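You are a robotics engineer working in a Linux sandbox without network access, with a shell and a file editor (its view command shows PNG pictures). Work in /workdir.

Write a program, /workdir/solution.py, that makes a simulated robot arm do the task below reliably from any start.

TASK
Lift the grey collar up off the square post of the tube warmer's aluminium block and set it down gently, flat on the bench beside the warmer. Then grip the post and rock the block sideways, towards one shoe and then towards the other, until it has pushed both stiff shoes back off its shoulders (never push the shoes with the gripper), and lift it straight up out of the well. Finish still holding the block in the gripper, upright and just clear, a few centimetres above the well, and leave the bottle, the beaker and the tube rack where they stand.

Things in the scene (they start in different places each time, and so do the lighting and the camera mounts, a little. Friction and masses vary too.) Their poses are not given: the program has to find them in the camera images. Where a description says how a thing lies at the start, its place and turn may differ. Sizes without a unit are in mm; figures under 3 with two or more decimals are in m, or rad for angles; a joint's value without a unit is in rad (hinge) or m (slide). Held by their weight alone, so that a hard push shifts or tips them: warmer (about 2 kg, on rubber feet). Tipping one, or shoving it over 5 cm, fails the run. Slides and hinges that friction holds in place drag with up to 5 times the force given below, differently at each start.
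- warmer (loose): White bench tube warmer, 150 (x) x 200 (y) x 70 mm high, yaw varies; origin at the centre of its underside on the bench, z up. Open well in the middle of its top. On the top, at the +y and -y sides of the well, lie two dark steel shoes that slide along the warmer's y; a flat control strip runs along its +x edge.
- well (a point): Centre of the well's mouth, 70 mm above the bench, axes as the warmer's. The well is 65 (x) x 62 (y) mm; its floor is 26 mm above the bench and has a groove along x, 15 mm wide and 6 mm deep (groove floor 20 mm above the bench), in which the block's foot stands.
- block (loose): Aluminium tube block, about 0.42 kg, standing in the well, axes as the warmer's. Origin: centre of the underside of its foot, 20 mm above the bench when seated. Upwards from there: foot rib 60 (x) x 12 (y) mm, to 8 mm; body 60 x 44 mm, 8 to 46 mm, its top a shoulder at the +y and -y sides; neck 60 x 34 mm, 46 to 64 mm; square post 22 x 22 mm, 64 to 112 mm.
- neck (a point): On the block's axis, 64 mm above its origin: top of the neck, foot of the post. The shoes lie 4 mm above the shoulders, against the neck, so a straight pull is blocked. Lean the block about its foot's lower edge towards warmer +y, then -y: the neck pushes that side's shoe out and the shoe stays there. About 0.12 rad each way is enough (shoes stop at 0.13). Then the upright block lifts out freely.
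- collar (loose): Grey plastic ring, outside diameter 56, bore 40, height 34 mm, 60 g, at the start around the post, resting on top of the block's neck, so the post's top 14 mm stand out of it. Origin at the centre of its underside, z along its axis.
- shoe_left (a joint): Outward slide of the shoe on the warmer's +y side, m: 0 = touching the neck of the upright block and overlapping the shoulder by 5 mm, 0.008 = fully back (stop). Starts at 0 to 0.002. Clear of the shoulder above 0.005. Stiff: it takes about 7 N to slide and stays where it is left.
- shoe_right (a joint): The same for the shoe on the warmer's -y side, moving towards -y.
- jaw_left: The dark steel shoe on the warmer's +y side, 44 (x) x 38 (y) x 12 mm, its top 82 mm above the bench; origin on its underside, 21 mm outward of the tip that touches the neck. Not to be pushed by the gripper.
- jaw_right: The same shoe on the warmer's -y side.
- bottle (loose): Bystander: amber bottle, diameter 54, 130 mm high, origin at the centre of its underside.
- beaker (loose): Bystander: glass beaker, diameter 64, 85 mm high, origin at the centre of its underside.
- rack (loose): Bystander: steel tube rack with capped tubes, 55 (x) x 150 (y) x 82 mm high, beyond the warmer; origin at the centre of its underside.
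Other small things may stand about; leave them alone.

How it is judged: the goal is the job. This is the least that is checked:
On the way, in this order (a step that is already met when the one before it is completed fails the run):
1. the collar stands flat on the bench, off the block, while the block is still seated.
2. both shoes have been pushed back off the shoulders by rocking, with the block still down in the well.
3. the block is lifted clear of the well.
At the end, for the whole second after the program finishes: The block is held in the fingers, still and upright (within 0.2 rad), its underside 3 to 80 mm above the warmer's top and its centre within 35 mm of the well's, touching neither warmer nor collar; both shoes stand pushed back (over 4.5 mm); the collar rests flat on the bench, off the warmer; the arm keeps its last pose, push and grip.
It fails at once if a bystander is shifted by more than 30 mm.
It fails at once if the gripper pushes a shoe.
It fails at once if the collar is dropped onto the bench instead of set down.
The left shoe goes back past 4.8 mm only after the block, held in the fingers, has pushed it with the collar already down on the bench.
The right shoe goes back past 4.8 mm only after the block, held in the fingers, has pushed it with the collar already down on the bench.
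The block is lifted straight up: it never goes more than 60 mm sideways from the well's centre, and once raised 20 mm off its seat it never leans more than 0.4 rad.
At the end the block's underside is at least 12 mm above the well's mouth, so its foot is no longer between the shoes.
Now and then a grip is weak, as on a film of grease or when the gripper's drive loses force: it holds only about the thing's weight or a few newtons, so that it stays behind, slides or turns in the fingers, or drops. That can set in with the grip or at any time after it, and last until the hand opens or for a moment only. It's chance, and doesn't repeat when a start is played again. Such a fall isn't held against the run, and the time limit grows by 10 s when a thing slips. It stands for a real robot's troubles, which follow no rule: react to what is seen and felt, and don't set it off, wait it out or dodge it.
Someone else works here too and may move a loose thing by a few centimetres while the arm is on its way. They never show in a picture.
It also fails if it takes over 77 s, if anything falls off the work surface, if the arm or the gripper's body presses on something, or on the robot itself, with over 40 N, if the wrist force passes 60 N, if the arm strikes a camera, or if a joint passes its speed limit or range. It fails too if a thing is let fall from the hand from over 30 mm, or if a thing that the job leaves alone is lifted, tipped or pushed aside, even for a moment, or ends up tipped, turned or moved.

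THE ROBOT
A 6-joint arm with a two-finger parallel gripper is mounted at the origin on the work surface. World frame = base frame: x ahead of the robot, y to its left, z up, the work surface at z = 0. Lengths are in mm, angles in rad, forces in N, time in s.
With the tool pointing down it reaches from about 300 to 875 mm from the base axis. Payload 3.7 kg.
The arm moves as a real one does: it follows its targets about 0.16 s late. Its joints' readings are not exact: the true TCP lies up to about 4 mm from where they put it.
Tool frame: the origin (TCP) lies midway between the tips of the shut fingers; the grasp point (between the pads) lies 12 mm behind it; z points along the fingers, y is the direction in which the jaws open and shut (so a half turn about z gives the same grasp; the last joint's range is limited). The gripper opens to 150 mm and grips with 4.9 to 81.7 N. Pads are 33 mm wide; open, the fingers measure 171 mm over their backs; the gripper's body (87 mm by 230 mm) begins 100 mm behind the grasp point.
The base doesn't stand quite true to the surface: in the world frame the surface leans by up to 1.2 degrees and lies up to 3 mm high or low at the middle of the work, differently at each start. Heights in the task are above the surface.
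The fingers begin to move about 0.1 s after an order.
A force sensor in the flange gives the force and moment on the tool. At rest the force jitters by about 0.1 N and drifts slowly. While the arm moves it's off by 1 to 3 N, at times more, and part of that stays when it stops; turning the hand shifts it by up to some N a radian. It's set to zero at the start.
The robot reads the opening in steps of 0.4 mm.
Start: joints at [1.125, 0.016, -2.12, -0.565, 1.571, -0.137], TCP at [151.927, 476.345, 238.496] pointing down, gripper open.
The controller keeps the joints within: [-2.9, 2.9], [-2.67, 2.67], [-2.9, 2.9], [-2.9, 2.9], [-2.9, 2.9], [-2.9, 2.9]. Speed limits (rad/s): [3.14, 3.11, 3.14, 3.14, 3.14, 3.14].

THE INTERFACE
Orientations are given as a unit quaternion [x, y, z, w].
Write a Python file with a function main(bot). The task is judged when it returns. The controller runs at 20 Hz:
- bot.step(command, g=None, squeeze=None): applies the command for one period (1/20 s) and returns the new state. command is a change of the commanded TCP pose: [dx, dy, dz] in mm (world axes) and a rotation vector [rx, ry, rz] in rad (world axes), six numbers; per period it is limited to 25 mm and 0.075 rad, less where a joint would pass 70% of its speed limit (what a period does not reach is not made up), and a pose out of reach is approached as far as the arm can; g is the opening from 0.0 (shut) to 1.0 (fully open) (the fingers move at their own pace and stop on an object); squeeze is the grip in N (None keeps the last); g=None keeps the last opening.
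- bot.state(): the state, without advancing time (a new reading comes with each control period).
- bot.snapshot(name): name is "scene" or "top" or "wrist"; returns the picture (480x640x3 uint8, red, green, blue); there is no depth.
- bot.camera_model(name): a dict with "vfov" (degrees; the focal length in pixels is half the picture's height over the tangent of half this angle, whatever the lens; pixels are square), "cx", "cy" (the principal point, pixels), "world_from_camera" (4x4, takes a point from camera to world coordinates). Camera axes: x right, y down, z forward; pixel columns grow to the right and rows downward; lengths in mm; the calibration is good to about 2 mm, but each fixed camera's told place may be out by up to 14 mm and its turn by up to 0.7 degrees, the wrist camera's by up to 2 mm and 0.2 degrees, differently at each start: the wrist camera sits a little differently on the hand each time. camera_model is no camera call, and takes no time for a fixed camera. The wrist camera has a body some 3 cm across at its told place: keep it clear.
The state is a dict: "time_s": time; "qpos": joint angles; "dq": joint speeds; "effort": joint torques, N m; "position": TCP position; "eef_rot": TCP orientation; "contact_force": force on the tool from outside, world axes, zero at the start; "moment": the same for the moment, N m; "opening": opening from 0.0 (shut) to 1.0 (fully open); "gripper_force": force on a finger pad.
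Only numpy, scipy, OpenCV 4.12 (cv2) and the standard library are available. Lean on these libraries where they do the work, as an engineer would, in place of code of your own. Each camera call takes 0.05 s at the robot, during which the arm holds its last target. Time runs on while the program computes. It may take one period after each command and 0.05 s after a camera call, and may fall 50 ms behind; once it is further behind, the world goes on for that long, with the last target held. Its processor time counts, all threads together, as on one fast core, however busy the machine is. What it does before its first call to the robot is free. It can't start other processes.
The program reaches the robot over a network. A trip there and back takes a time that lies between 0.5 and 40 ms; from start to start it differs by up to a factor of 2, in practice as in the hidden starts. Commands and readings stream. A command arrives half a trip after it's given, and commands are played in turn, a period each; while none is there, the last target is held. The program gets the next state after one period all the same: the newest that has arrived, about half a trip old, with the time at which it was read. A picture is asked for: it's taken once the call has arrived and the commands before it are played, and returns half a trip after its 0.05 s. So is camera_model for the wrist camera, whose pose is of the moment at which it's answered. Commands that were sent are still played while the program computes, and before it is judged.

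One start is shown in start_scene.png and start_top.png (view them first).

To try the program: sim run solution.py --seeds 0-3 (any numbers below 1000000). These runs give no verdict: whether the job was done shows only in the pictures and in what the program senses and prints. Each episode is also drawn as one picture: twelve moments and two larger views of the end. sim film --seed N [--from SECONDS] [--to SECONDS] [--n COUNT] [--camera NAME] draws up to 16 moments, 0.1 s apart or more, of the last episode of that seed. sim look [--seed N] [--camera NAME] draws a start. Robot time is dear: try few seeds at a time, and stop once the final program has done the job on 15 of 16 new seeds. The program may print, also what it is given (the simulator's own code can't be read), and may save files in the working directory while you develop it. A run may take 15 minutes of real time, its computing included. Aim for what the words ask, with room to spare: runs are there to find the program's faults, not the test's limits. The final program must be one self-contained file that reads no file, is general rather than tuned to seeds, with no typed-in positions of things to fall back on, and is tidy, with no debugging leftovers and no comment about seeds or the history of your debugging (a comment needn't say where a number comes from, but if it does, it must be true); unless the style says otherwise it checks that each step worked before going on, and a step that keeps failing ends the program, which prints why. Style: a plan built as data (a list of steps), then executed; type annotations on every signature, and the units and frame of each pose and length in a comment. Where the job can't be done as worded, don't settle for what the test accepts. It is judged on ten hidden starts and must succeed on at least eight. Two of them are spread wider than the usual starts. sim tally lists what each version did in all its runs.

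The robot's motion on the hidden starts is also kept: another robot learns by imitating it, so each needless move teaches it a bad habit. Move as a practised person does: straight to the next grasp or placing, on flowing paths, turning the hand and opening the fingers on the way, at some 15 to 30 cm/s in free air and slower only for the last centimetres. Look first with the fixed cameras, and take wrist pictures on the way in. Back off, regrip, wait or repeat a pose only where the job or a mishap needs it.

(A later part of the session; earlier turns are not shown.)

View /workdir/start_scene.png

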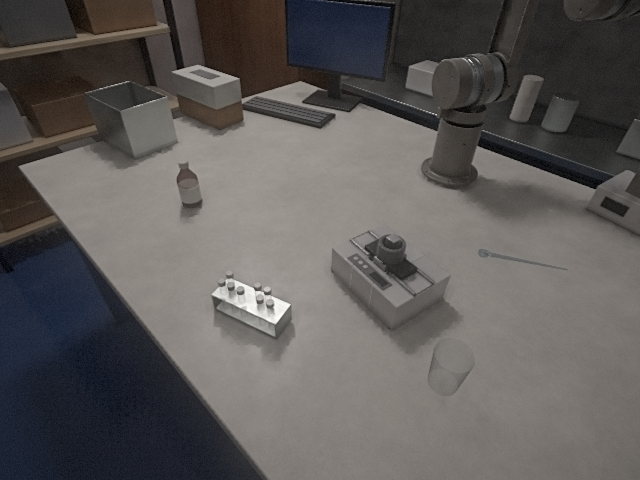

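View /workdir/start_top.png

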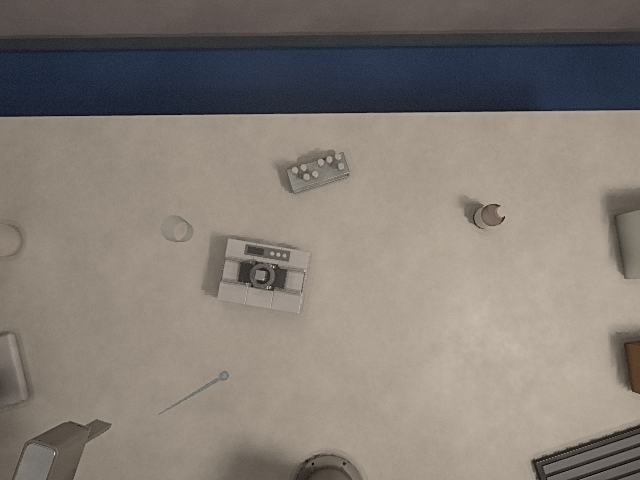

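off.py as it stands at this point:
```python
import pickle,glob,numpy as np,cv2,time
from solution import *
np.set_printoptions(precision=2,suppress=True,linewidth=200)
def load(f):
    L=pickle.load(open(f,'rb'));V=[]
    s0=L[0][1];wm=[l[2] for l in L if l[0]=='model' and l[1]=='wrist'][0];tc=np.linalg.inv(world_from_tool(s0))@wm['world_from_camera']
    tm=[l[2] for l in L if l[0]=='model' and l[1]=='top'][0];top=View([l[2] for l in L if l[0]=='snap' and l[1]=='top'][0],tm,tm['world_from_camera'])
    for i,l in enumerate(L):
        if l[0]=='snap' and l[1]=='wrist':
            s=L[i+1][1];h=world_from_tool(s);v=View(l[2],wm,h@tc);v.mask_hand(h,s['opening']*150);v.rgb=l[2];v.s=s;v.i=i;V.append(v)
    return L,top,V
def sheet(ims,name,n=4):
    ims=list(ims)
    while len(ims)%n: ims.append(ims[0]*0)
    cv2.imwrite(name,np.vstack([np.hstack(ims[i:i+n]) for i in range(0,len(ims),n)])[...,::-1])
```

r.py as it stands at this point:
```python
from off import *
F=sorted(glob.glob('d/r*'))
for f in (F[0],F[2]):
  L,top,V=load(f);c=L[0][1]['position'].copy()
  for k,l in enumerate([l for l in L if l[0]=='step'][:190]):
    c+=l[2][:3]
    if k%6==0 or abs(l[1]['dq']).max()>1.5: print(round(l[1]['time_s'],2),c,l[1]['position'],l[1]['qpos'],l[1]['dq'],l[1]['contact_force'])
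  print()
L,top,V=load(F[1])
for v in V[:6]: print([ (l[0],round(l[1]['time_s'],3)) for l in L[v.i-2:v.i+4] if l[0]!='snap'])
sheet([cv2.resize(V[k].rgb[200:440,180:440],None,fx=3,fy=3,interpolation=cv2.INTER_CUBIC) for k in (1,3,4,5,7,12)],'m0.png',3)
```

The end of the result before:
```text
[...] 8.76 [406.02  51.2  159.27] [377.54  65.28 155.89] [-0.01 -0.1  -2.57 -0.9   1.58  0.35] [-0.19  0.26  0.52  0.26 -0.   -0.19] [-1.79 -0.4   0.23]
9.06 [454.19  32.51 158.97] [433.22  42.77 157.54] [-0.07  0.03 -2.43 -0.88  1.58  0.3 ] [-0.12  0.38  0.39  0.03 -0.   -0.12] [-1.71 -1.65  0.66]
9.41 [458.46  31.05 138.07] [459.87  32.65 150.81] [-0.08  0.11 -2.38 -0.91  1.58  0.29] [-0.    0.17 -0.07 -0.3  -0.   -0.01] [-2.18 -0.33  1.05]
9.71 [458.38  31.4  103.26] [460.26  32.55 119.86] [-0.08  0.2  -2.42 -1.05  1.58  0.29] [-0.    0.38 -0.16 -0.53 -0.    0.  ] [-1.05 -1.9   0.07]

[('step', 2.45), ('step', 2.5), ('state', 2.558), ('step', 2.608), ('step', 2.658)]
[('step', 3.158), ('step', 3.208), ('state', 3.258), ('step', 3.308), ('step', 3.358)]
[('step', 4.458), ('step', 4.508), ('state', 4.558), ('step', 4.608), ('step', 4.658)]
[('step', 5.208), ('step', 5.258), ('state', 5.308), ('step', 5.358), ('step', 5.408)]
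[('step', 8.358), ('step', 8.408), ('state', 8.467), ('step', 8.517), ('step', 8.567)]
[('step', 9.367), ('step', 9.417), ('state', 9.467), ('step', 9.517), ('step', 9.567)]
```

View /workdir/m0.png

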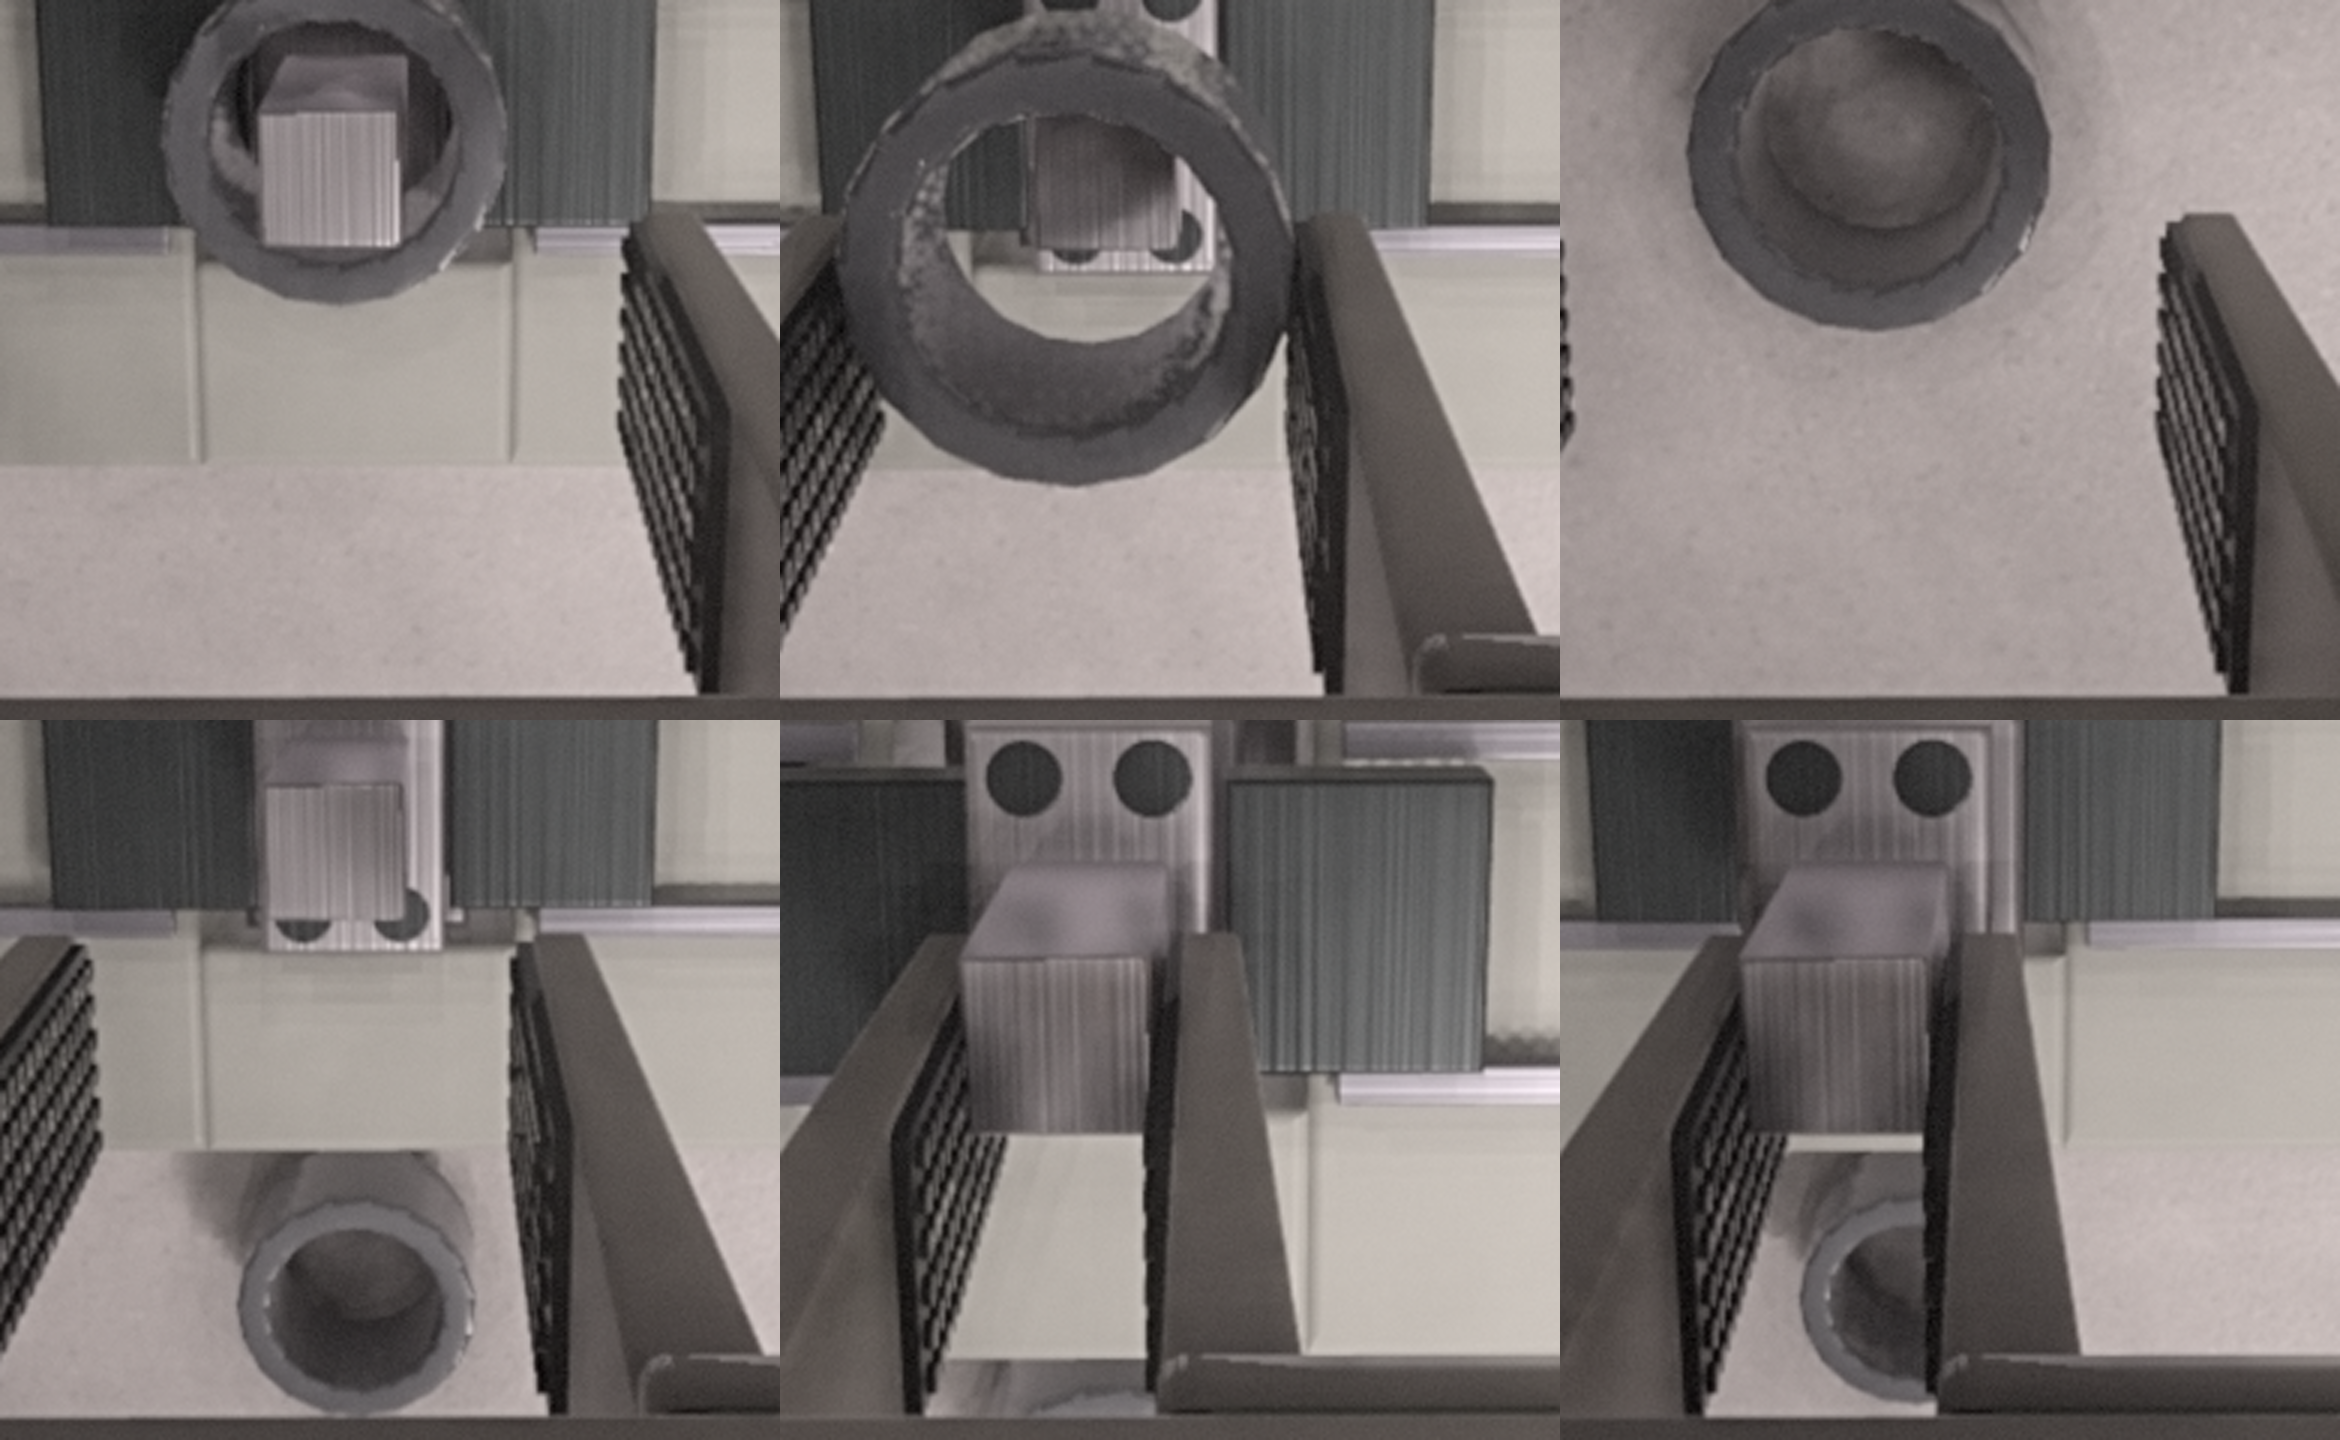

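```bash
cd /workdir; mkdir -p tops; for s in $(seq 6 35); do p=$(sim look --seed $s --camera top | awk '{print $2}'); cp $p tops/$s.png; done; for s in 0 1 2 3 4 5; do cp pics/look_$((s+1)).png tops/$s.png; done; cp start_top.png tops/99.png
cat > r.py <<'E'
from off import *
m=pickle.load(open(sorted(glob.glob('d/p*'))[0],'rb'))['top'][0]
o=[];e=[]
for f in sorted(glob.glob('tops/*'))[:36]:
    im=cv2.imread(f)[...,::-1].copy();v=View(im,m,m['world_from_camera']);t=time.process_time()
    w=match_warmer(v,np.array([560.,0,0]),300,np.arange(-1.6,1.6,.06),4.);print(f,w[:4],round(time.process_time()-t,3))
    cv2.polylines(im,[v.project(to_world(w,[[75,100,70],[75,-100,70],[-75,-100,70],[-75,100,70]])).astype('i4')],True,(255,0,0))
    o.append(im[130:450,120:540])
    g=np.log(v.grey+10);G=np.hypot(cv2.Sobel(g,-1,1,0),cv2.Sobel(g,-1,0,1))/8
    e.append(np.dstack([np.clip(G*4000,0,255).astype('u1')]*3)[130:450,120:540])
sheet(o,'m0.png',6);sheet(e,'m1.png',6)
E
OMP_NUM_THREADS=1 python3 r.py
```

View /workdir/m0.png

View /workdir/m1.png

```text
tops/0.png [604.  -56.    0.   -0.4] 0.056
tops/1.png [548.    32.     0.     0.38] 0.053
tops/10.png [524.   -96.     0.    -0.34] 0.052
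tops/11.png [496.  -48.    0.   -0.4] 0.052
tops/12.png [592.   172.     0.    -0.28] 0.057
tops/13.png [600.   152.     0.    -0.22] 0.055
tops/14.png [700.    48.     0.     0.26] 0.059
tops/15.png [520.  124.    0.   -0.4] 0.08
tops/16.png [440.   44.    0.   -0.1] 0.081
tops/17.png [548.    36.     0.    -0.16] 0.071
tops/18.png [536.   148.     0.    -0.34] 0.063
tops/19.png [436.   56.    0.   -0.4] 0.056
tops/2.png [452.    72.     0.    -0.34] 0.076
tops/20.png [448.    -4.     0.     0.02] 0.055
tops/21.png [488.   112.     0.    -0.34] 0.074
tops/22.png [552.   -92.     0.     0.08] 0.06
tops/23.png [668.   152.     0.    -0.34] 0.066
tops/24.png [544.   -68.     0.    -0.04] 0.07
tops/25.png [456.  -48.    0.   -0.1] 0.075
tops/26.png [536.   -76.     0.     0.14] 0.087
tops/27.png [564.   -76.     0.    -0.16] 0.053
tops/28.png [528.   12.    0.   -0.4] 0.056
tops/29.png [468.    16.     0.    -0.22] 0.052
tops/3.png [448.   -32.     0.     0.02] 0.053
tops/30.png [428.   -24.     0.     0.08] 0.052
tops/31.png [ 608.   -116.      0.     -0.04] 0.055
tops/32.png [496.    60.     0.    -0.16] 0.052
tops/33.png [640.    96.     0.    -0.22] 0.052
tops/34.png [536.    84.     0.     0.08] 0.052
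tops/35.png [572.   -88.     0.     0.32] 0.077
tops/4.png [616.  112.    0.   -0.4] 0.051
tops/5.png [632.   -24.     0.    -0.22] 0.063
tops/6.png [496.  -28.    0.   -0.1] 0.06
tops/7.png [556.    36.     0.    -0.28] 0.058
tops/8.png [464.   64.    0.    0.2] 0.076
tops/9.png [548.    -8.     0.     0.26] 0.074
```

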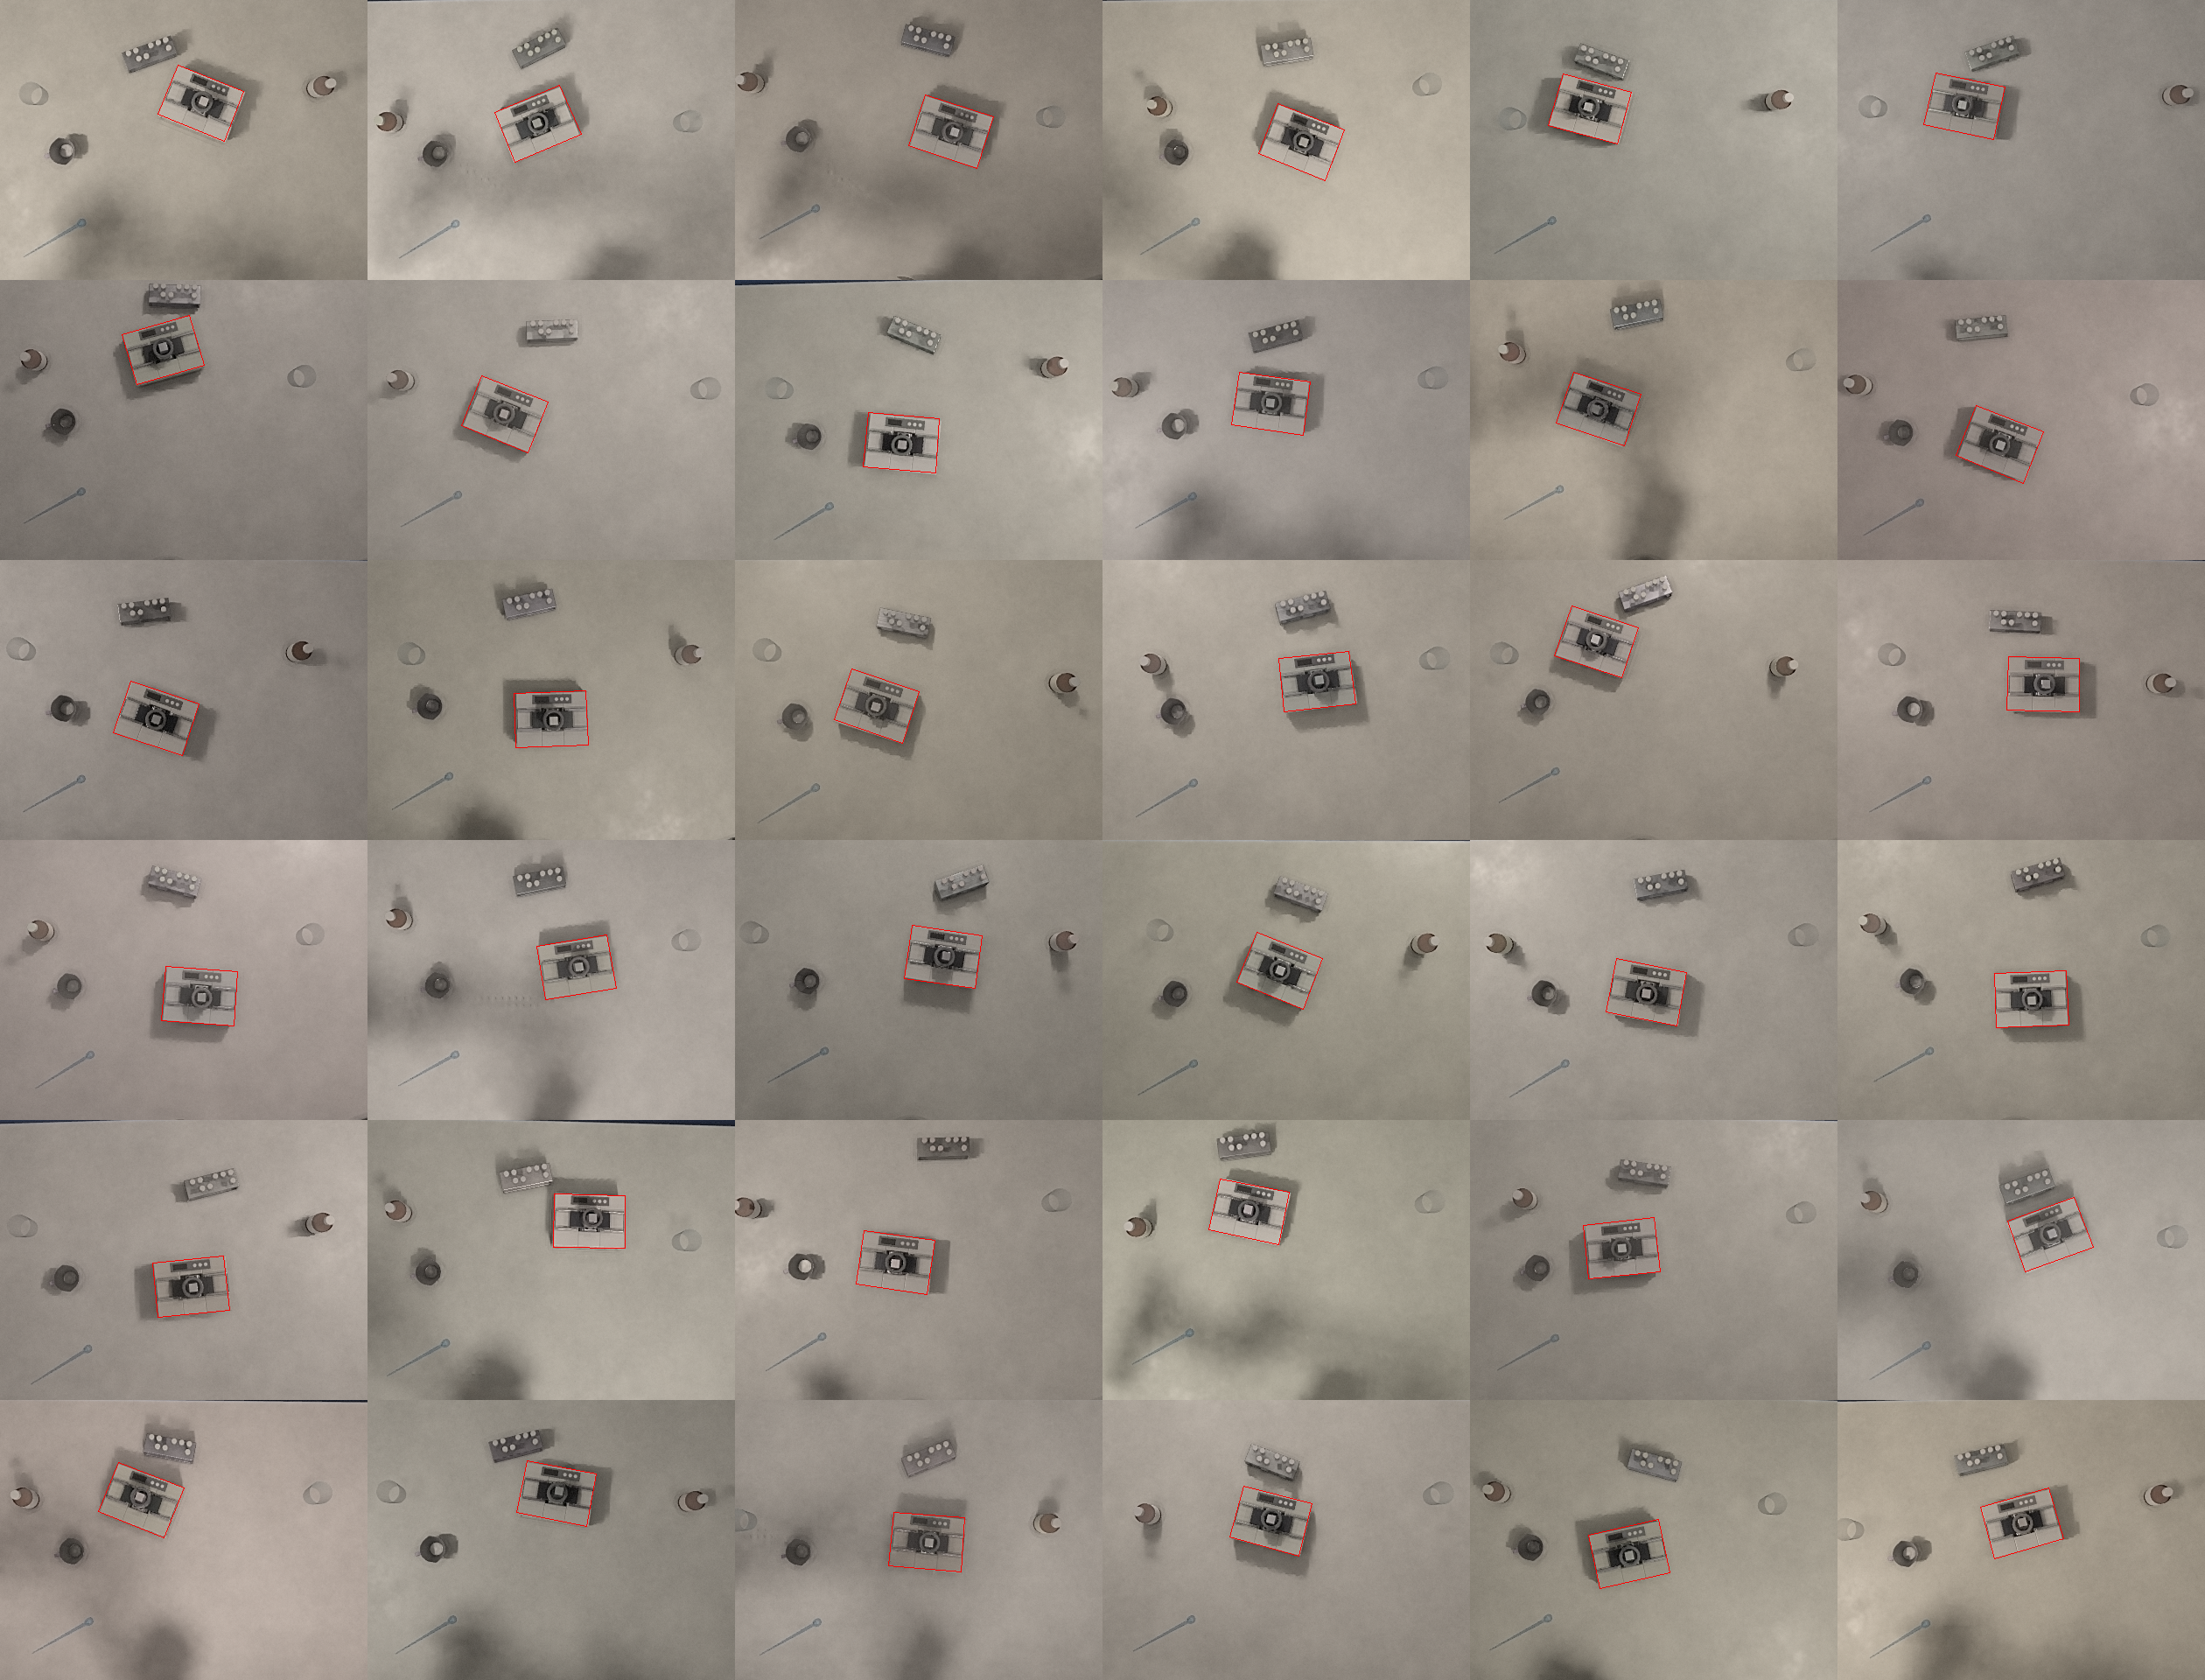

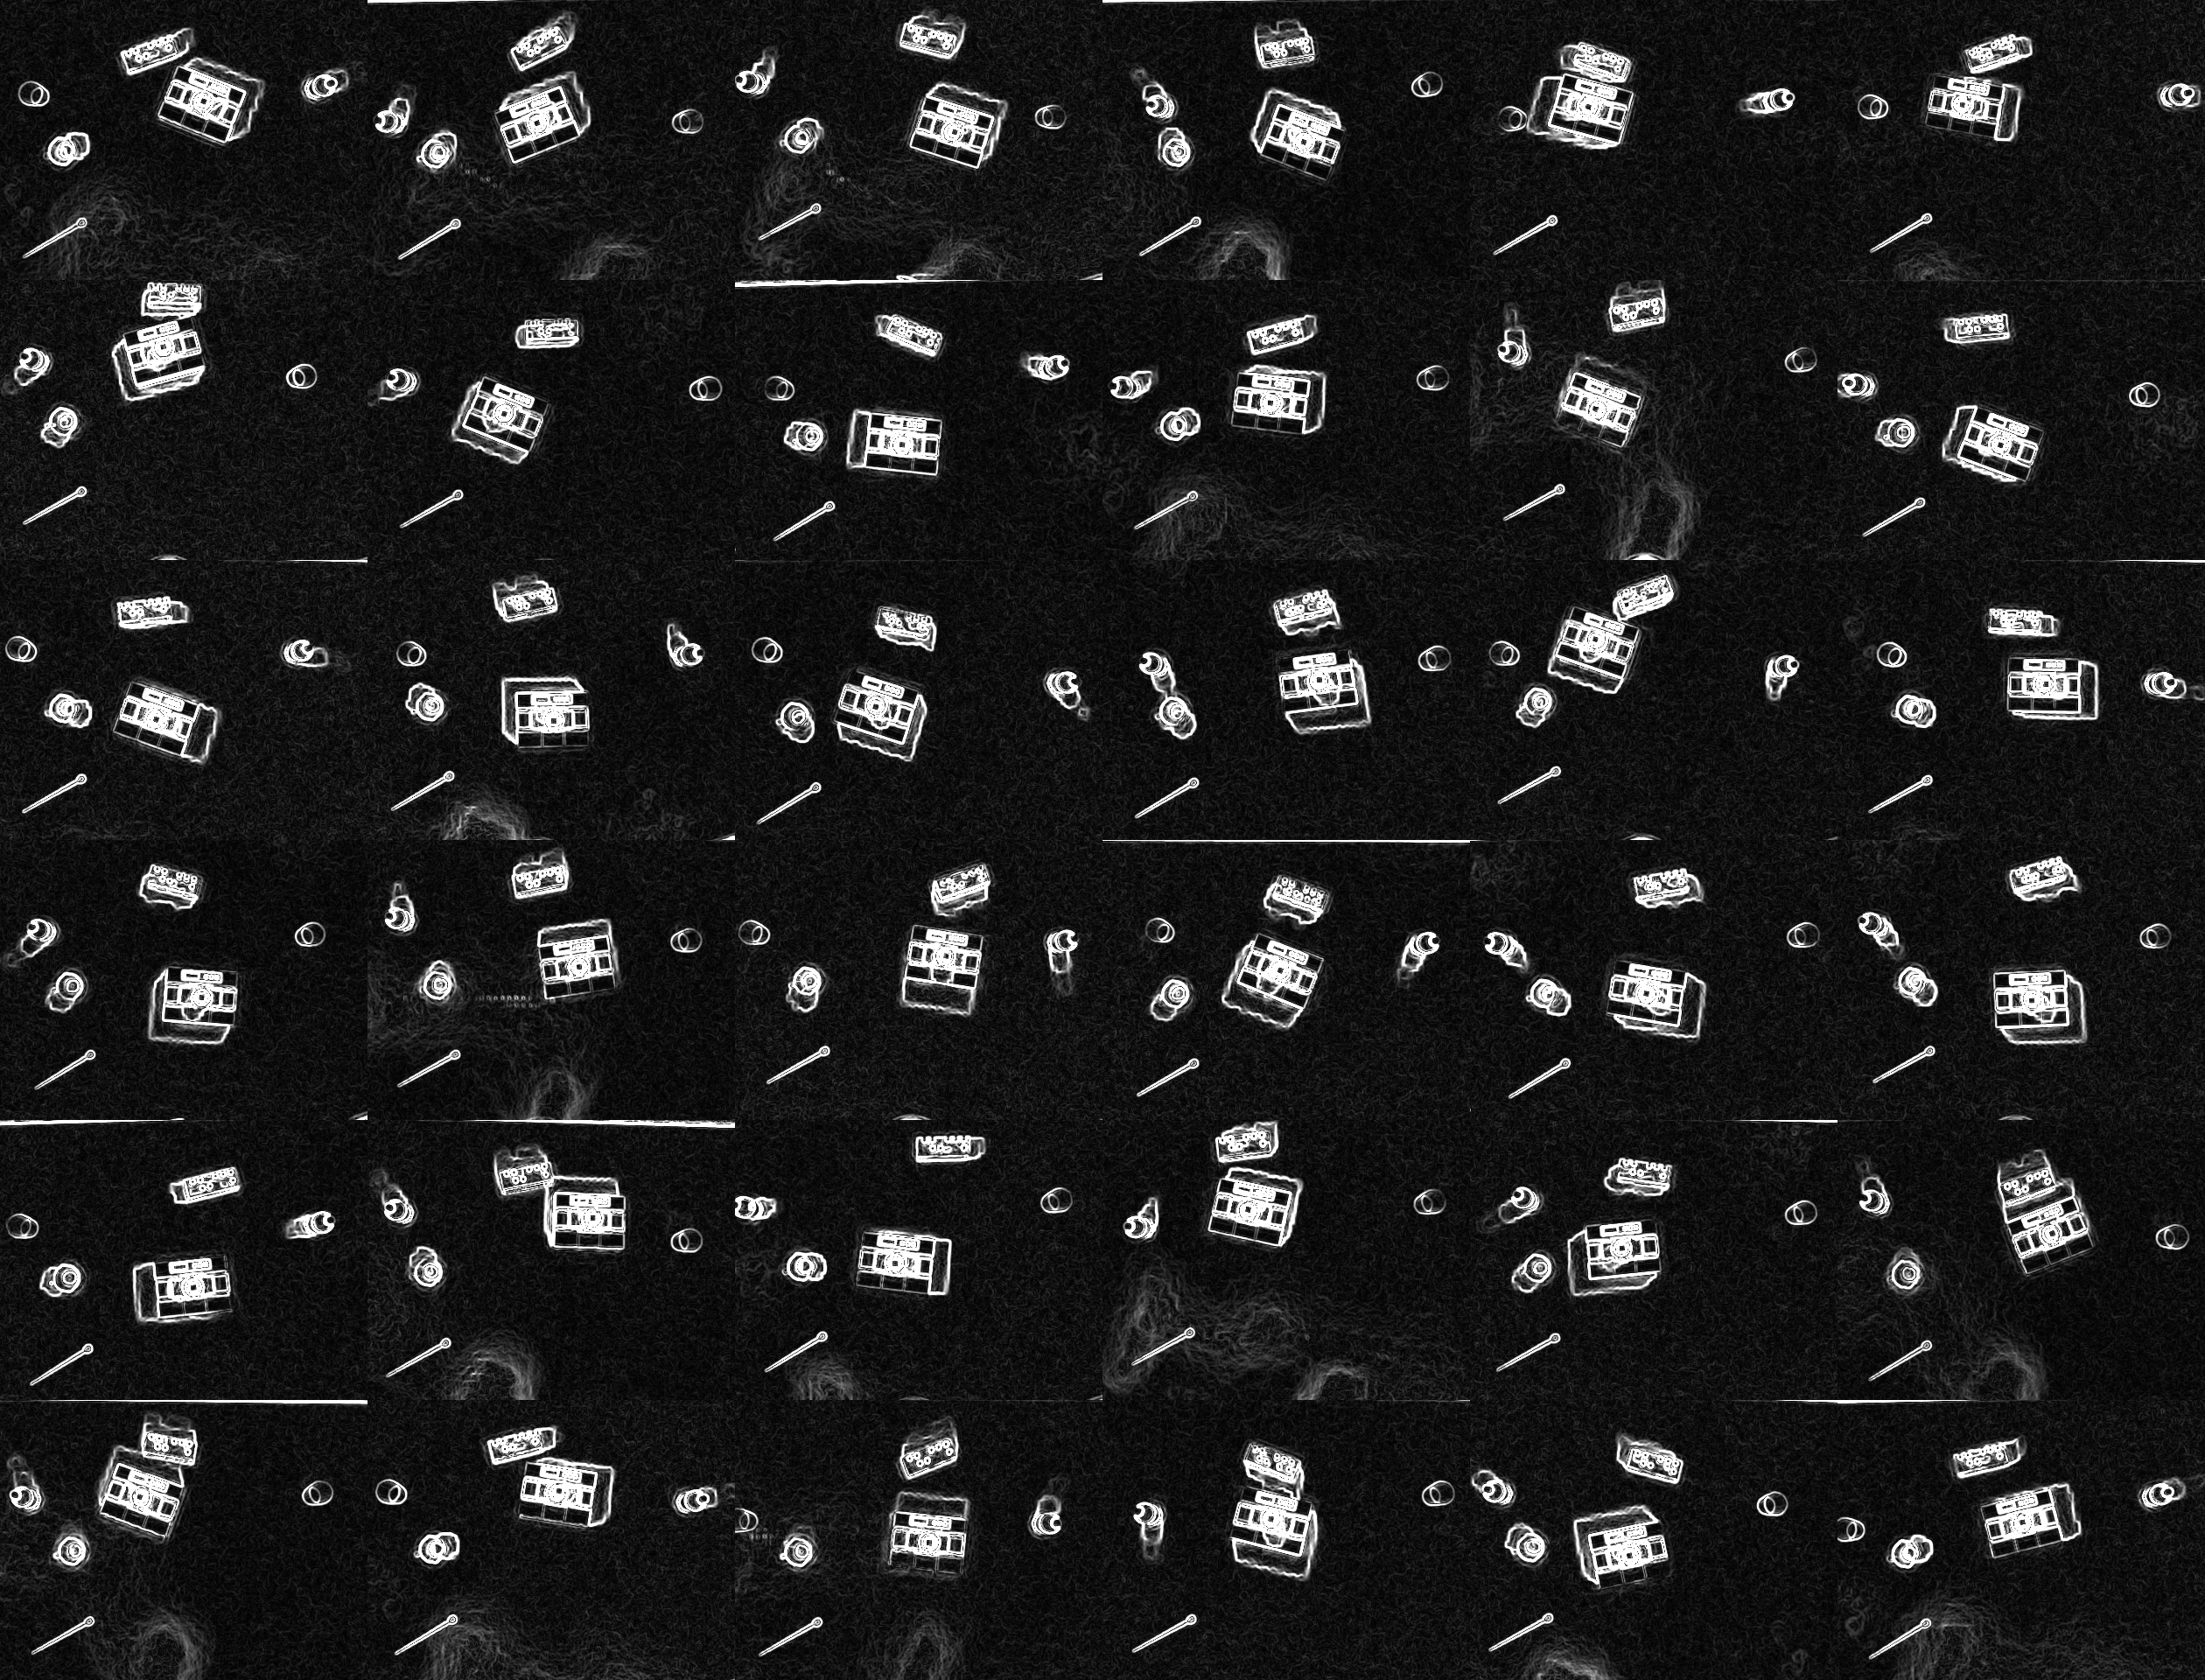

